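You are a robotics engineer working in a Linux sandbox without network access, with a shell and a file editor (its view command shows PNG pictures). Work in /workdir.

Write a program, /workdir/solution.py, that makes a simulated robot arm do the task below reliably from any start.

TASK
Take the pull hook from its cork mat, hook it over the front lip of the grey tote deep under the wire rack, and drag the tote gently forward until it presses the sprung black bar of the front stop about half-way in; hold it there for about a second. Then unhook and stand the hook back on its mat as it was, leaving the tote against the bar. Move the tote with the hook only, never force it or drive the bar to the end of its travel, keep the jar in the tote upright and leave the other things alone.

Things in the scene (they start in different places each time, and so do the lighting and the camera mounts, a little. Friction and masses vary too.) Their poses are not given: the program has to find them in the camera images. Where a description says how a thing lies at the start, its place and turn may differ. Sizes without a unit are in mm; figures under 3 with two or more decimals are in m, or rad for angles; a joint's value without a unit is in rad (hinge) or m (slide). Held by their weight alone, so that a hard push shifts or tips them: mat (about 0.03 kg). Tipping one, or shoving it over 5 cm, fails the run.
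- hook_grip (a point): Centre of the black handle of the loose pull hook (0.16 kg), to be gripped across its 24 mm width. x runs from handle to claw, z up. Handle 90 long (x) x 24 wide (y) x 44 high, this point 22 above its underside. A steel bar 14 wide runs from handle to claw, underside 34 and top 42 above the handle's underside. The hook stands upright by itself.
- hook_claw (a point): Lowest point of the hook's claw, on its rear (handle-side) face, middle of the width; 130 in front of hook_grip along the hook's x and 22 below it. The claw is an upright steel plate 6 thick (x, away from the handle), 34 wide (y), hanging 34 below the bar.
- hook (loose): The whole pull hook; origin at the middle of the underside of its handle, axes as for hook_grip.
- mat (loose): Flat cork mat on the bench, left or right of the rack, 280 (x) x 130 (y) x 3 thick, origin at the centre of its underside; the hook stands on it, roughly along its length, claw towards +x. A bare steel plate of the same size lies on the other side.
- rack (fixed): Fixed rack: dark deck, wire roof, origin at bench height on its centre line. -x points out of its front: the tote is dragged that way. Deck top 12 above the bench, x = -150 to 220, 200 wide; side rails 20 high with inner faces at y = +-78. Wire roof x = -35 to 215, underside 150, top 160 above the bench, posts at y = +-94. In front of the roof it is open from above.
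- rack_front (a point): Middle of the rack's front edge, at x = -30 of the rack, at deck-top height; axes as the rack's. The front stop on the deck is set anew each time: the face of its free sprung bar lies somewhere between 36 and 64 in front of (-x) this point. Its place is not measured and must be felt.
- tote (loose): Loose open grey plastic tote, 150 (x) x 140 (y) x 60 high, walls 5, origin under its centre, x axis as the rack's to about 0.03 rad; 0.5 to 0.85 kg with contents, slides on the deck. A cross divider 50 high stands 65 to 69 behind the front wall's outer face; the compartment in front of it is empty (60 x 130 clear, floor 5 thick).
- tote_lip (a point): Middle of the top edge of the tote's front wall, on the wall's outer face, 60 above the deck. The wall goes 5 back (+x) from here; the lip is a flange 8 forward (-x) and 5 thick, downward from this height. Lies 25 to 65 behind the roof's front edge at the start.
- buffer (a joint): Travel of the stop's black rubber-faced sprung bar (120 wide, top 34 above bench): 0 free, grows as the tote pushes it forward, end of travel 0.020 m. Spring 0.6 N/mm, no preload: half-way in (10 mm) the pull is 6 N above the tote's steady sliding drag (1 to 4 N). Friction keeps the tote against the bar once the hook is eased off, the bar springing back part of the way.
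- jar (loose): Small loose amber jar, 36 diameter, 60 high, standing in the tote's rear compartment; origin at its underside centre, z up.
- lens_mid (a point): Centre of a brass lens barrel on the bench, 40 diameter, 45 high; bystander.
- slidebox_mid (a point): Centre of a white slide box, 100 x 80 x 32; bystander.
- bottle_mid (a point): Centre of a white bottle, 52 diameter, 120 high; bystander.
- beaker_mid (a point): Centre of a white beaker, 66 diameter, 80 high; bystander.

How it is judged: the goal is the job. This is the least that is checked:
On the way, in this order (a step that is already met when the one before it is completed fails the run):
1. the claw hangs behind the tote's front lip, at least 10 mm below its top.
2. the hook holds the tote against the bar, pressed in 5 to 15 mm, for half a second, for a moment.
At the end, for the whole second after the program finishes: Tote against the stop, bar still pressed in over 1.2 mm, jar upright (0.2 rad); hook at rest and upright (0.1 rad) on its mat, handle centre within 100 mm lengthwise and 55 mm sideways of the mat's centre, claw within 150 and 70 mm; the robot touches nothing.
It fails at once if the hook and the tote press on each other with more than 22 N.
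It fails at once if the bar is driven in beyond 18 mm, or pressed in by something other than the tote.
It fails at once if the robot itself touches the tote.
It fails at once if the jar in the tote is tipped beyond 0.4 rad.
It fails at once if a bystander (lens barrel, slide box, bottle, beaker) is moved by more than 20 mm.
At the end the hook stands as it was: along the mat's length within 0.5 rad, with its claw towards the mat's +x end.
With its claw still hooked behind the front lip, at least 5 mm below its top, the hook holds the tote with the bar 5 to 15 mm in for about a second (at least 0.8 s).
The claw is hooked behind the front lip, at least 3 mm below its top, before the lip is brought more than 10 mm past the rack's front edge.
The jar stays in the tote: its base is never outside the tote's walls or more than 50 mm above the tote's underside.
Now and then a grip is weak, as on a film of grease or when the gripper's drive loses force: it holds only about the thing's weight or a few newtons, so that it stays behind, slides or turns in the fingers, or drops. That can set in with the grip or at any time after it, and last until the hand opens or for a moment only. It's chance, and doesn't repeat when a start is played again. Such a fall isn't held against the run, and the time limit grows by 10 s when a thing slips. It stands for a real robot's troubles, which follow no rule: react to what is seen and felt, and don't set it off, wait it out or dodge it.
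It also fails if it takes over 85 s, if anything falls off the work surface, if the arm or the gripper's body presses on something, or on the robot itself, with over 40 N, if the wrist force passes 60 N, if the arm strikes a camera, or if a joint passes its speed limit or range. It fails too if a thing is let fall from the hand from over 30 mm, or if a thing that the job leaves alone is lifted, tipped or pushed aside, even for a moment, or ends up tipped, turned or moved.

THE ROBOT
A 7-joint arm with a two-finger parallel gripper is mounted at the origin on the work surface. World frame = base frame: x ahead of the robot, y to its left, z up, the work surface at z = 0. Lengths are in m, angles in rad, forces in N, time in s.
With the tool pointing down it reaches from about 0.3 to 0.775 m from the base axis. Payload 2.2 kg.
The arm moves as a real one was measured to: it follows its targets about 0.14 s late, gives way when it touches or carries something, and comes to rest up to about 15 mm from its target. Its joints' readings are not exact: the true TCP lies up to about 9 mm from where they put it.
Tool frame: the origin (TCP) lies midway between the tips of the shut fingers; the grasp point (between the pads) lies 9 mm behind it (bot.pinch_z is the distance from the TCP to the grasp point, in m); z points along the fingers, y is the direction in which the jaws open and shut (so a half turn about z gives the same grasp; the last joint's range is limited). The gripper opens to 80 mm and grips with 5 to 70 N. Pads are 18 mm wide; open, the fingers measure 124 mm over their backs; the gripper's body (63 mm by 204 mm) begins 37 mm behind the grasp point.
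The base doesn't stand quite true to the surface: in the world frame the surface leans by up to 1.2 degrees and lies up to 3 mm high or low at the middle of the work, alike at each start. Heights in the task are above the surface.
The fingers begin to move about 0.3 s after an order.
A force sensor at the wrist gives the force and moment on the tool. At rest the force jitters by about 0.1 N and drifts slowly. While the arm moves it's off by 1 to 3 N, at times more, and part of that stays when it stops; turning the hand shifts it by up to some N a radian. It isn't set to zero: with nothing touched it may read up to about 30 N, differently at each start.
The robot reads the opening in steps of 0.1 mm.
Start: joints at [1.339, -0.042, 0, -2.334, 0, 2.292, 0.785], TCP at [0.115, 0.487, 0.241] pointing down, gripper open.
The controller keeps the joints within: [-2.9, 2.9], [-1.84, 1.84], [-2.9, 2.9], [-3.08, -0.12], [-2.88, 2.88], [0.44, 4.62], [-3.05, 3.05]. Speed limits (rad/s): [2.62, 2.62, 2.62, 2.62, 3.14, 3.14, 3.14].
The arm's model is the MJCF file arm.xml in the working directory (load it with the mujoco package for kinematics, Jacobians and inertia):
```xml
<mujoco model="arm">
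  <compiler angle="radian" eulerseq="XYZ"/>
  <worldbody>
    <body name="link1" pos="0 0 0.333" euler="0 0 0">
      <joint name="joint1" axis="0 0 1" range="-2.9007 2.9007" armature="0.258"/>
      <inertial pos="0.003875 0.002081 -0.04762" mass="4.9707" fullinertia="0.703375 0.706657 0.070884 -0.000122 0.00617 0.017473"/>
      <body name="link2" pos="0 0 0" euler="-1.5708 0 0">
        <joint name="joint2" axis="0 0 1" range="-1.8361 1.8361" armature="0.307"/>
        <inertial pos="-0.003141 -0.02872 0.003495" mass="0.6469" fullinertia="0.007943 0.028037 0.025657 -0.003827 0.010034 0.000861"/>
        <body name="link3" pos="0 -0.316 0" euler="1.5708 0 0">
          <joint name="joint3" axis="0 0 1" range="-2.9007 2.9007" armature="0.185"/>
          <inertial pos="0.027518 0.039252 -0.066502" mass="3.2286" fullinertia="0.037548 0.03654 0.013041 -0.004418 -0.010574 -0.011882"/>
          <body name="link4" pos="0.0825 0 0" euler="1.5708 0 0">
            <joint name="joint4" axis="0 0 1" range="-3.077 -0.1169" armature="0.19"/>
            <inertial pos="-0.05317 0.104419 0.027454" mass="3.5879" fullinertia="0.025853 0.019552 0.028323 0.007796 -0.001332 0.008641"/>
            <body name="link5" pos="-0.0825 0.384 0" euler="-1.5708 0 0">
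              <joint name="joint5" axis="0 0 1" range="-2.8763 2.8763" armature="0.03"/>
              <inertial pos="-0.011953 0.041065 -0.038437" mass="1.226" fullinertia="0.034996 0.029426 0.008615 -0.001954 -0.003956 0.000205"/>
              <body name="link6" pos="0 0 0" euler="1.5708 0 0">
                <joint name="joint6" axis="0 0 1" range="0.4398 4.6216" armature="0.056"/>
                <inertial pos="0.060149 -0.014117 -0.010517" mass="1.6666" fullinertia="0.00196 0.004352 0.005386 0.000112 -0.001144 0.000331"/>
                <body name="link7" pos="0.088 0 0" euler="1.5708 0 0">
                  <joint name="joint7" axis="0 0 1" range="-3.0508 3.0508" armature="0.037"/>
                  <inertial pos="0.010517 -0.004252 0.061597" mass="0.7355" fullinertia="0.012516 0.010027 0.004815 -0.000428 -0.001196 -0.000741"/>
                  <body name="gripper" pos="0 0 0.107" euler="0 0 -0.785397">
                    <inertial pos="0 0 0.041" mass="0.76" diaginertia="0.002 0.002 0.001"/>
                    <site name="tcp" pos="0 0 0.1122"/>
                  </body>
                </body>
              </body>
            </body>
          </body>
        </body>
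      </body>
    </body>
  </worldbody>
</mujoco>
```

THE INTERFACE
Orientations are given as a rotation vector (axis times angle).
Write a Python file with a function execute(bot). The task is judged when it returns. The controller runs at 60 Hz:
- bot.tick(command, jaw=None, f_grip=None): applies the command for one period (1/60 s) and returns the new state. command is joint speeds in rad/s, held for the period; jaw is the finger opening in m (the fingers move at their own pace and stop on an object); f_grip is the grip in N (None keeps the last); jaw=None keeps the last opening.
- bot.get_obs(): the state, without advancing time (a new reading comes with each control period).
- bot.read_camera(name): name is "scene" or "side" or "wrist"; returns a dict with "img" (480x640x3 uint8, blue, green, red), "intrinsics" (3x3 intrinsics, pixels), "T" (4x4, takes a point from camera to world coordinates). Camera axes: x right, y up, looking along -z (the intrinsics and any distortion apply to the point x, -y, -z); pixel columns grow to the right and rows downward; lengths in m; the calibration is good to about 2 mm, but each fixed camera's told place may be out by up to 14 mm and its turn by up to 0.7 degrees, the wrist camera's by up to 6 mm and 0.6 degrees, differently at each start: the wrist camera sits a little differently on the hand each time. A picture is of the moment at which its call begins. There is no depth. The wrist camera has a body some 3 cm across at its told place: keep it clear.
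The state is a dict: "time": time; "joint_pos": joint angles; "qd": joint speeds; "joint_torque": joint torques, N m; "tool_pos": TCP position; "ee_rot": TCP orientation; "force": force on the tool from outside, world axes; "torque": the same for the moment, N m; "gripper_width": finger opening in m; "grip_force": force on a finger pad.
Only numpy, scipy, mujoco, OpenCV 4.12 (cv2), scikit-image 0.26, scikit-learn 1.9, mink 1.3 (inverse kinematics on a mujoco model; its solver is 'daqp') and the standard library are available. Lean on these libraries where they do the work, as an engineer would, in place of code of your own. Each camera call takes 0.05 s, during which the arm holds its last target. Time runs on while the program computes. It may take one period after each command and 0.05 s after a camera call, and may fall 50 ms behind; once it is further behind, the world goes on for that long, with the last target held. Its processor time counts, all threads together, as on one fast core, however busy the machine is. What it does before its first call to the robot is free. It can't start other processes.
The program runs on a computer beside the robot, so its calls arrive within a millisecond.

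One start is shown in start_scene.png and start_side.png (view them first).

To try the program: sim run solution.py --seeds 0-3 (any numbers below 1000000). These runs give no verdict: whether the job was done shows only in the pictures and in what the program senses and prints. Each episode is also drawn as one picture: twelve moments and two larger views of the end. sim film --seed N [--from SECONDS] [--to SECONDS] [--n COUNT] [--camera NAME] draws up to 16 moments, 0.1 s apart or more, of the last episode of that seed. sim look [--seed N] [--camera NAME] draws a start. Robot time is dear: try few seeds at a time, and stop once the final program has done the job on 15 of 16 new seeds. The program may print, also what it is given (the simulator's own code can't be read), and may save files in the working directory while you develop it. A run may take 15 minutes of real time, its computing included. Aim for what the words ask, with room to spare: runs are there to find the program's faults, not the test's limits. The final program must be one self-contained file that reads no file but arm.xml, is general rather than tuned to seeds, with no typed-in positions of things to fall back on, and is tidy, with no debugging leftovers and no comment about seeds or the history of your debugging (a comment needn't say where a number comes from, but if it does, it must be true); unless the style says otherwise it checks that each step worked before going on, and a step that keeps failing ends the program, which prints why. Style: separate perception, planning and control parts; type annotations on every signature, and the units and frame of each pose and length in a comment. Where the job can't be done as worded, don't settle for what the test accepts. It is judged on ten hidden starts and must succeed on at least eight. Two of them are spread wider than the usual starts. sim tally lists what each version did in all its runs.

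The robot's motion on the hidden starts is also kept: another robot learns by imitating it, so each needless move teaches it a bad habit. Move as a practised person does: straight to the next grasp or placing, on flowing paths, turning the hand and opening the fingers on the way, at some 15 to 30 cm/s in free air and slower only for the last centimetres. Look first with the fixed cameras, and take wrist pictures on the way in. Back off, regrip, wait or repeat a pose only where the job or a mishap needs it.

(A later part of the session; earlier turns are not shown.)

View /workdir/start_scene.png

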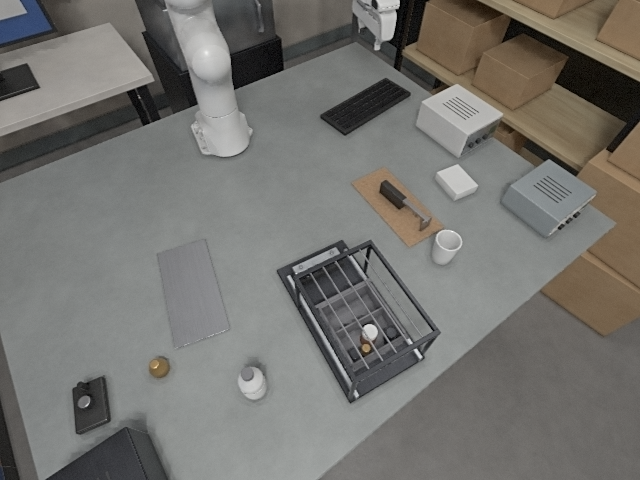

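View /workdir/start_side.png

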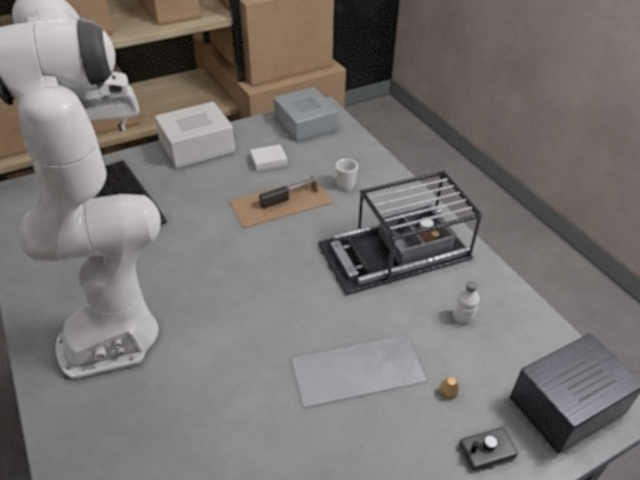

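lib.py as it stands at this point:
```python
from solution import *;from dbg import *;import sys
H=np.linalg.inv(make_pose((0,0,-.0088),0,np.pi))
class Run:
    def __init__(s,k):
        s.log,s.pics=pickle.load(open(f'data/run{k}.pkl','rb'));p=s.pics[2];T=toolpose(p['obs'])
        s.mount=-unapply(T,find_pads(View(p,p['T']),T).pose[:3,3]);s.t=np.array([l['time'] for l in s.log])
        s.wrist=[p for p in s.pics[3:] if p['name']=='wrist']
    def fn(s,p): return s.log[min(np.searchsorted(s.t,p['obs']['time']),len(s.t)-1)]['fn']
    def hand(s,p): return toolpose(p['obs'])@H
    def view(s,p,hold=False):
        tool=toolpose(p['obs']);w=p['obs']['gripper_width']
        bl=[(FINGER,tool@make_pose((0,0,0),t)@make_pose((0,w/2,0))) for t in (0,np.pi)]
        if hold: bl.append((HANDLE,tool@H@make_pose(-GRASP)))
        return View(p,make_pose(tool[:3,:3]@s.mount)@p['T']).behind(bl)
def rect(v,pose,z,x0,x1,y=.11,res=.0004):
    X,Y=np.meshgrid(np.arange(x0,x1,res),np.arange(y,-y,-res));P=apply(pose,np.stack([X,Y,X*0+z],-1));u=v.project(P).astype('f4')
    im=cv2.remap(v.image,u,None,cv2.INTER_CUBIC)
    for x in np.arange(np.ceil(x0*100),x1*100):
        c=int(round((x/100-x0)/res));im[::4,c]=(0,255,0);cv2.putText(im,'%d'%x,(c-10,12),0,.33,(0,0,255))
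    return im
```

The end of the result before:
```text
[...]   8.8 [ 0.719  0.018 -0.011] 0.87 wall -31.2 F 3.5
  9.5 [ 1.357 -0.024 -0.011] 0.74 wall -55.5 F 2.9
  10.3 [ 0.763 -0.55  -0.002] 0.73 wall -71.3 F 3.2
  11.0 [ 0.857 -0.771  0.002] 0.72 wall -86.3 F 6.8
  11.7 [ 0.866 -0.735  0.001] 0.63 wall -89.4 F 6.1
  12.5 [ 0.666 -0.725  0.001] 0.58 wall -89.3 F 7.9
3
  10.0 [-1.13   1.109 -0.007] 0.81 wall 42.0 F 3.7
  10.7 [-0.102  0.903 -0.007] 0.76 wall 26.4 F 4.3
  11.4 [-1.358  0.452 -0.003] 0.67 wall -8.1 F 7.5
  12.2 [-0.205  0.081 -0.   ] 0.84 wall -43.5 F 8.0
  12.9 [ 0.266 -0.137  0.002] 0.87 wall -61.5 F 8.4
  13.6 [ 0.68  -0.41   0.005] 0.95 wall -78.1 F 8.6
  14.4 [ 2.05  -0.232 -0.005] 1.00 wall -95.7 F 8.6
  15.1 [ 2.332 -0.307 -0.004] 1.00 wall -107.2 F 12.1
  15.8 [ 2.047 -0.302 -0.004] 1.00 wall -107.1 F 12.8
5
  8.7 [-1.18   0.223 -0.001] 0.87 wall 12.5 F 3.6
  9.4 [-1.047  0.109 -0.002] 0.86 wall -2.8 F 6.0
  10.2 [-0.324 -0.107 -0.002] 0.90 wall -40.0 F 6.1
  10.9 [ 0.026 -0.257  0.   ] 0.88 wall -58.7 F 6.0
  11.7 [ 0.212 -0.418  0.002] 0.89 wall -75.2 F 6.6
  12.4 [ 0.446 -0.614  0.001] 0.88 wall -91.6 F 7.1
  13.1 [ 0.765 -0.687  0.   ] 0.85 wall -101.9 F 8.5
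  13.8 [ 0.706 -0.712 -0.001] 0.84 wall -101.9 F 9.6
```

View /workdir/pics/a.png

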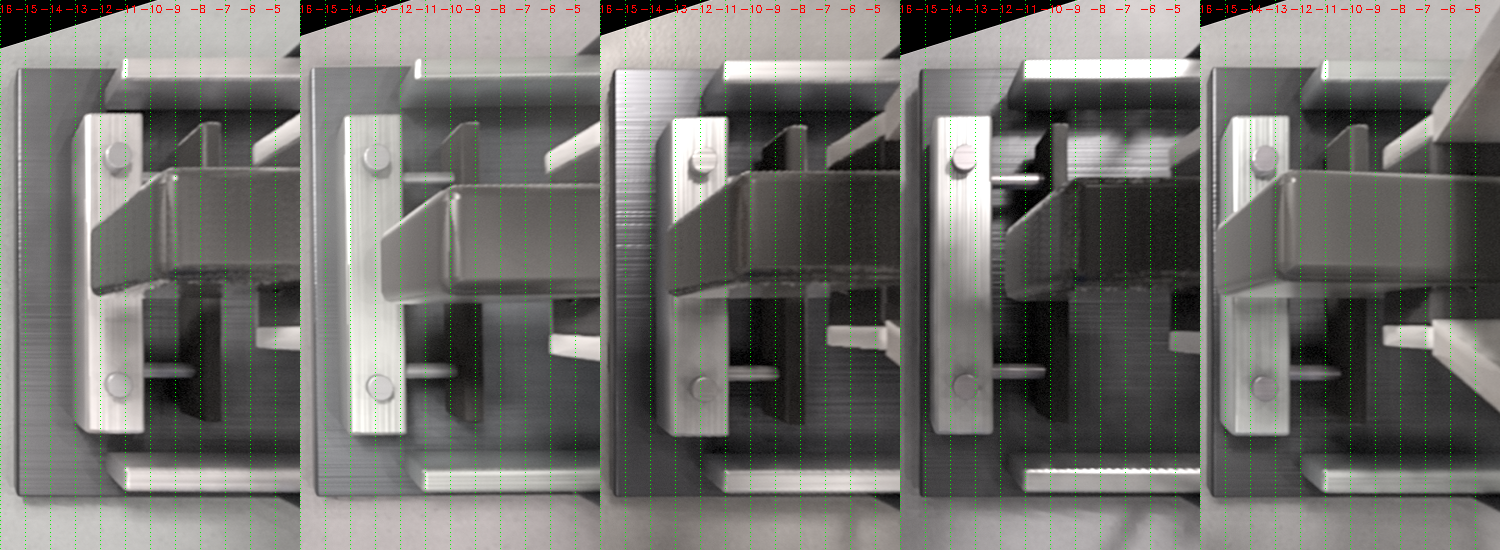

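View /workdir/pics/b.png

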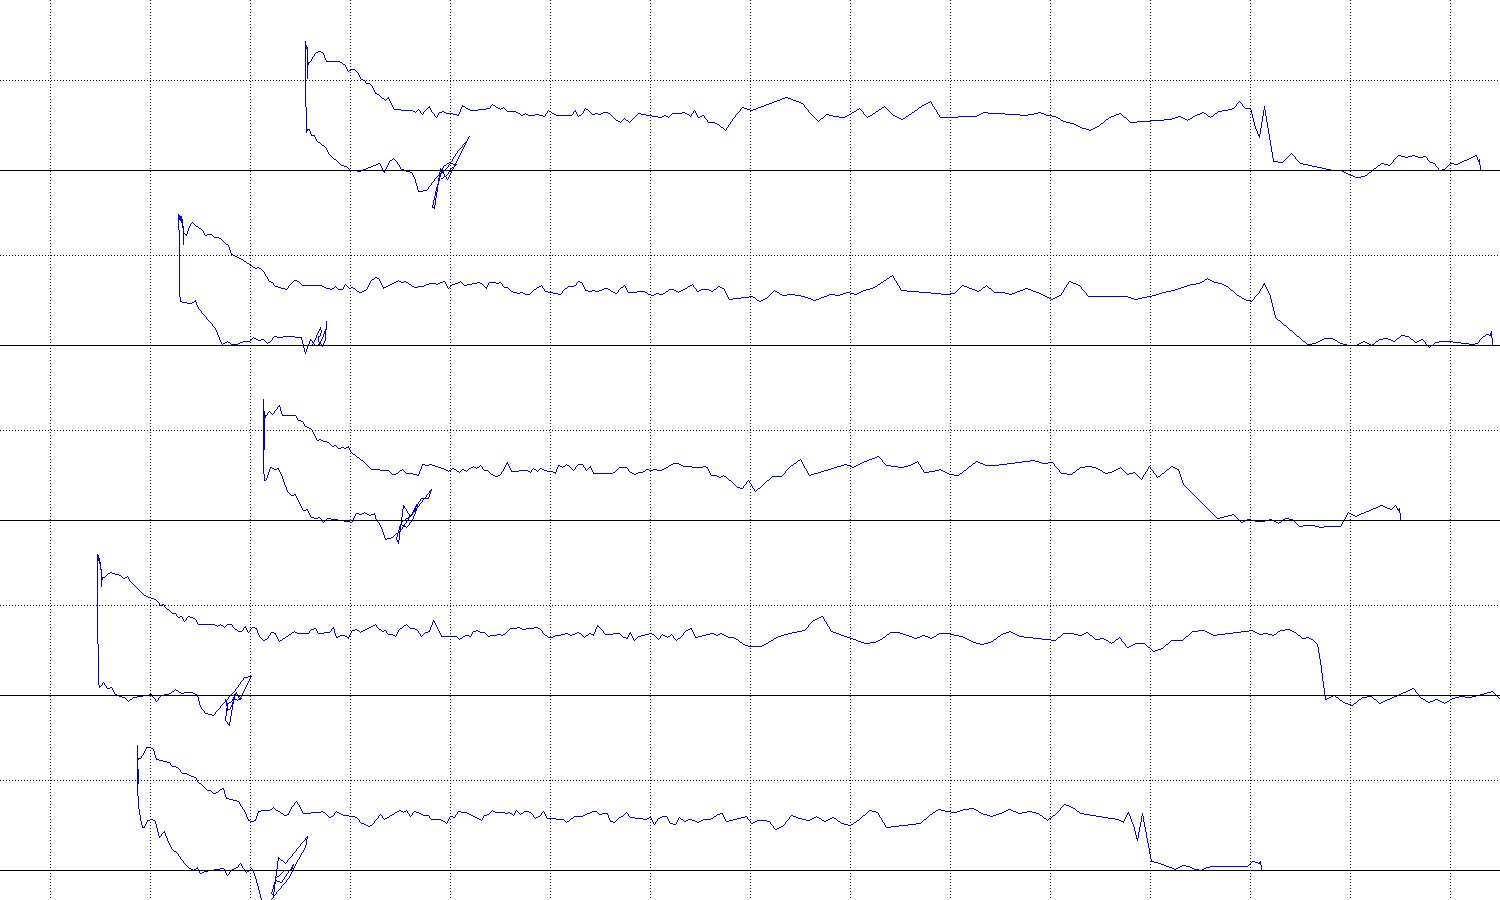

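```bash
cd /workdir; cat > t6.py <<'E'
from lib import *
S=Shape([Box((-45,-12,0),(45,12,44),STEEL,4)],.0015)
keep=(S.points[:,1]>-.0079)&(S.points[:,0]<.02)
for a in ('points','tangents','face_a','face_b','looks','radii'): setattr(S,a,getattr(S,a)[keep])
A=[]
for k in range(6):
    r=Run(k);P=[p for p in r.wrist if .021<p['obs']['gripper_width']<.028];G=make_pose(-GRASP);out=[]
    for i,p in enumerate(P):
        v=r.view(p);hand=r.hand(p)
        if i==0:
            m=refine(v,S,hand@G,(.004,.001,.003,1e-5,.02,.005),(12,8,5,3));G=np.linalg.inv(hand)@m.pose;print(k,ps(G),m.score);A.append(draw(v,[(S,m.pose)],zoom=2)[380:,560:1000])
        m0=refine(v,S,hand@G,[1e-5]*6,(3,));m=refine(v,S,hand@G,(.01,1e-5,.01,1e-5,.1,1e-5),(8,5,3));d=ps(np.linalg.inv(hand@G)@m.pose)
        out.append((m0.score,m.score,d[0],d[2],d[4]*100))
    o=np.array(out);print(o.T.round(1));p=P[o[:,0].argmin()];A.append(draw(r.view(p),[(S,r.hand(p)@G)],zoom=2)[380:,560:1000])
tile(A,4,'pics/a.png')
E
python t6.py
```

View /workdir/pics/a.png

```text
0 [  0.938  -0.462 -27.871   0.002  -0.006   0.   ] 0.8664869666099548
[[ 0.9  1.   1.   0.9  1.   1.   0.9  0.9  1.   1.   0.7  0.8  0.9  0.8  0.7  0.8  0.9  0.9  0.9  1.   1.   0.9  1.   1.   1.   1.   1.   1.   1.   1.   1.   1.   1.   0.9  0.7  0.9  0.9  0.9  1.
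   0.8]
 [ 0.9  1.   1.   1.   1.   0.9  0.9  0.9  1.   1.   0.8  0.9  0.9  0.8  0.9  0.7  0.8  0.9  1.   0.9  0.9  1.   1.   1.   1.   1.   1.   1.   1.   1.   1.   0.9  0.9  1.   0.8  1.   0.9  0.9  1.
   0.8]
 [ 0.3 -0.1  0.   0.  -0.1 -0.1 -0.1 -0.4 -0.4 -0.2 -0.5 -0.6 -0.5 -0.7 -0.4 -1.8 -0.1 -0.6 -0.6 -0.3 -0.3 -0.2 -0.3 -0.3 -0.3 -0.3 -0.3 -0.2 -0.2 -0.3 -0.5 -0.5 -0.1 -0.5 -0.2 -0.1 -0.   0.   0.
   0.4]
 [ 0.1  0.2  0.3  0.3  0.2  0.   0.2  0.4  0.4  0.3  0.3  0.3  0.3  0.2  0.4  0.2  0.6  0.3  0.4  0.5  0.4  0.4  0.4  0.3  0.4  0.4  0.3  0.3  0.3  0.3  0.4  0.4  0.1  0.   0.5  0.3  0.4  0.5  0.
   0.1]
 [-1.5 -0.4 -1.3 -1.2 -0.2 -0.3 -0.8  0.1  0.1 -0.1  0.9  1.3  1.1  1.5 -0.8  0.7 -2.4  1.3  0.9 -0.2 -0.4 -0.5 -0.3  0.  -0.  -0.1 -0.1 -0.5 -0.4 -0.2  0.7  0.6 -1.   1.7 -1.2 -0.9 -1.3 -1.6 -0.5
  -1.7]]
1 [ -0.72   -0.433 -29.08    0.001  -0.003  -0.   ] 0.8915805220603943
[[ 0.9  0.9  0.9  1.   1.   0.9  0.9  0.9  0.9  0.9  0.9  0.9  0.6  0.8  0.9  0.9  0.9  0.9  0.9  0.9  0.9  0.9  0.9  0.9  0.9  0.9  0.9  0.9  1.   0.9  0.9  0.9  1.   0.9  0.9  0.9]
 [ 0.9  0.9  0.9  1.   1.   1.   0.9  0.9  0.9  0.7  0.7  0.8  0.7  0.8  0.9  0.9  0.9  0.9  1.   1.   1.   1.   1.   1.   1.   1.   1.   1.   1.   0.9  1.   0.9  1.   1.   0.9  0.9]
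 [ 0.   0.   0.   0.   0.  -0.   0.1  0.1  0.2  0.3  0.3  0.4 -0.4 -0.4  0.2  0.3  0.   0.  -0.   0.   0.1  0.  -0.1 -0.1 -0.  -0.  -0.  -0.   0.1  0.  -0.  -0.   0.   0.   0.  -0. ]
 [ 0.1  0.2  0.2  0.2  0.2  0.4  0.5  0.3 -0.1  1.2  1.2  0.9  0.6  0.5  0.3  0.3  0.4  0.4  0.4  0.4  0.4  0.4  0.4  0.4  0.5  0.4  0.4  0.4  0.4  0.5  0.5  0.5  0.4  0.3  0.2  0.2]
 [-0.3 -0.5 -0.6 -0.5 -0.6 -0.6 -1.3 -0.8 -0.8 -4.5 -4.8 -4.4  1.6  1.1 -1.  -1.6 -0.8 -0.6 -0.5 -0.7 -0.9 -0.7 -0.5 -0.5 -0.6 -0.5 -0.6 -0.6 -0.9 -0.8 -0.7 -0.7 -0.6 -0.6 -0.4 -0.4]]
2 [ -0.581  -0.298 -28.502   0.      0.007  -0.   ] 0.8170609474182129
[[ 0.8  0.6  0.5  0.5  0.5  0.5  0.5  0.4  0.5  0.7  0.7  0.7  0.7  0.7  0.7  0.5  0.4  0.5  0.5  0.5  0.5  0.5  0.5  0.5  0.5  0.5  0.5  0.5  0.5  0.5  0.4  0.5  0.5  0.6  0.5  0.7]
 [ 0.8  0.8  0.9  0.9  0.9  0.9  0.9  0.9  1.   0.8  0.9  0.8  0.9  0.9  0.9  0.9  0.9  0.9  0.9  0.9  0.9  0.9  0.9  0.9  0.9  0.9  0.9  0.9  1.   0.9  1.   0.9  0.9  0.9  0.8  0.7]
 [-0.2  1.9  1.5  1.5  1.5  1.4  1.4  1.6  1.5  0.7  0.7  0.2  0.3 -1.1  1.3  1.4  1.2  1.6  1.5  1.4  1.5  1.4  1.3  1.3  1.3  1.4  1.4  1.5  1.4  1.6  1.6  1.5  1.5  1.7  1.9  1. ]
 [-0.1  0.2  0.2  0.2  0.3  0.2  0.2  0.2  0.1  0.   0.1  0.1  0.2 -0.2  0.1  0.1  0.2  0.4  0.4  0.4  0.3  0.3  0.3  0.3  0.3  0.3  0.3  0.4  0.3  0.4  0.5  0.3  0.3  0.6  0.2  0.4]
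 [ 0.8 -1.4 -1.4 -1.2 -1.2 -0.7 -0.6 -1.4 -1.   1.7  1.6  1.6  1.1  3.4  0.  -0.8 -0.  -1.7 -1.4 -1.1 -1.3 -1.1 -0.9 -0.7 -0.8 -0.9 -0.9 -1.5 -0.8 -1.8 -2.1 -1.3 -1.2 -2.9 -1.6 -2.6]]
3 [  0.708  -0.681 -29.118   0.      0.01    0.   ] 0.8819971680641174
[[ 0.9  0.8  0.9  1.   0.9  0.9  0.7  0.7  0.7  0.6  0.8  0.9  0.8  0.9  0.8  0.5  0.8  0.8  0.7  0.7  0.7  0.7  0.8  0.8  0.7  0.7  0.8  0.7  0.7  0.7  0.7  0.7  0.7  0.7  0.7  0.7  0.9  0.9  0.9
   0.9  0.8  0.8  0.9]
 [ 0.9  0.8  0.9  1.   0.9  0.9  0.9  0.8  0.8  0.8  0.8  0.9  0.8  0.8  0.8  0.9  0.8  0.8  0.8  0.8  0.8  0.9  0.9  0.9  0.8  0.8  0.9  0.8  0.7  0.8  0.8  0.9  0.8  0.8  0.8  0.9  1.   1.   1.
   0.9  0.9  0.8  0.9]
 [-0.1 -0.1  0.2  0.2  0.2 -0.2 -0.1 -0.9 -0.9 -0.7  0.2  0.1 -1.7 -1.6 -0.1 -1.4 -1.6 -0.  -0.8 -0.6 -0.6  0.  -0.   0.  -0.4 -0.4 -0.2 -0.4 -0.5 -0.3 -0.3  0.  -0.6 -0.8 -0.8 -0.2 -0.2  0.2  0.2
   0.2  0.1 -0.  -0.1]
 [-0.   0.1  0.   0.1  0.1  0.2  0.5  0.3  0.2  0.2  0.3  0.2  0.1  0.1  0.3  0.1  0.1  0.3  0.3  0.4  0.4  0.9  0.9  0.7  0.4  0.5  0.8  0.6  0.5  0.6  0.6  0.8  0.3  0.3  0.2  0.6  0.2  0.1  0.1
  -0.   0.2 -0.   0. ]
 [ 0.5 -0.  -1.  -1.9 -2.  -0.2 -2.6 -0.9 -1.  -1.5 -1.8 -1.7 -1.1 -1.4 -1.1  0.6 -0.9 -1.4 -1.3 -1.8 -1.8 -3.6 -3.6 -3.4 -2.3 -2.4 -3.  -2.5 -2.2 -2.6 -2.5 -3.5 -1.8 -1.4 -1.2 -2.7 -0.1 -2.2 -1.9
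  -0.9 -1.8  0.1  0.3]]
4 [ -0.555  -0.448 -28.517   0.001   0.001  -0.   ] 0.8479536175727844
[[ 0.9  0.8  0.9  0.9  0.9  0.9  0.9  0.9]
 [ 0.8  0.8  0.9  0.9  0.9  0.9  0.9  0.9]
 [-0.1 -0.  -0.1 -0.1 -0.1 -0.1 -0.1 -0.1]
 [ 0.   0.  -0.   0.   0.1  0.1  0.2  0.2]
 [ 0.2  0.1  0.2  0.1 -0.1  0.  -0.1 -0.1]]
5 [ -1.048   0.32  -27.787  -0.001   0.001  -0.   ] 0.722187876701355
[[ 0.7  0.3  0.3  0.4  0.3  0.3  0.4  0.3  0.4  0.4  0.4  0.3  0.3  0.3  0.3  0.3  0.3  0.4  0.4  0.4  0.3  0.4  0.3  0.3  0.4  0.4  0.4  0.3  0.3  0.3  0.3  0.4  0.3  0.4  0.3  0.4]
 [ 0.8  1.   1.   1.   0.8  0.8  0.8  0.8  0.8  0.8  0.8  0.7  0.8  0.8  0.8  0.8  0.8  0.8  0.8  0.8  1.   1.   1.   1.   1.   1.   1.   1.   0.8  0.8  0.7  0.8  1.   1.   1.   0.9]
 [-0.1 -2.3 -2.3 -2.3 -1.9 -1.8 -1.9 -1.7 -2.8 -2.2 -2.1 -2.7 -2.6 -1.8 -1.8 -1.8 -1.7 -1.6 -1.5 -1.6 -2.1 -2.2 -2.1 -2.1 -2.1 -2.  -2.2 -2.3 -1.6 -1.7 -1.6 -1.8 -2.3 -2.3 -2.3 -0.4]
 [-0.  -3.1 -3.1 -3.1 -2.7 -2.8 -2.8 -2.9 -2.9 -2.8 -2.8 -2.9 -2.8 -2.9 -2.9 -2.8 -2.7 -2.7 -2.7 -2.8 -3.3 -3.4 -3.3 -3.3 -3.4 -3.3 -3.4 -3.4 -2.8 -2.8 -2.7 -2.9 -3.3 -3.2 -3.2 -3.2]
 [ 0.2  7.5  7.4  7.3  6.2  6.4  6.7  5.8  8.9  8.   7.7  8.8  8.8  6.6  6.3  6.4  6.1  5.7  5.3  5.8  7.1  7.5  7.2  7.3  7.4  7.1  7.4  7.6  5.7  6.   5.8  6.1  7.3  7.3  7.5  2.8]]
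```

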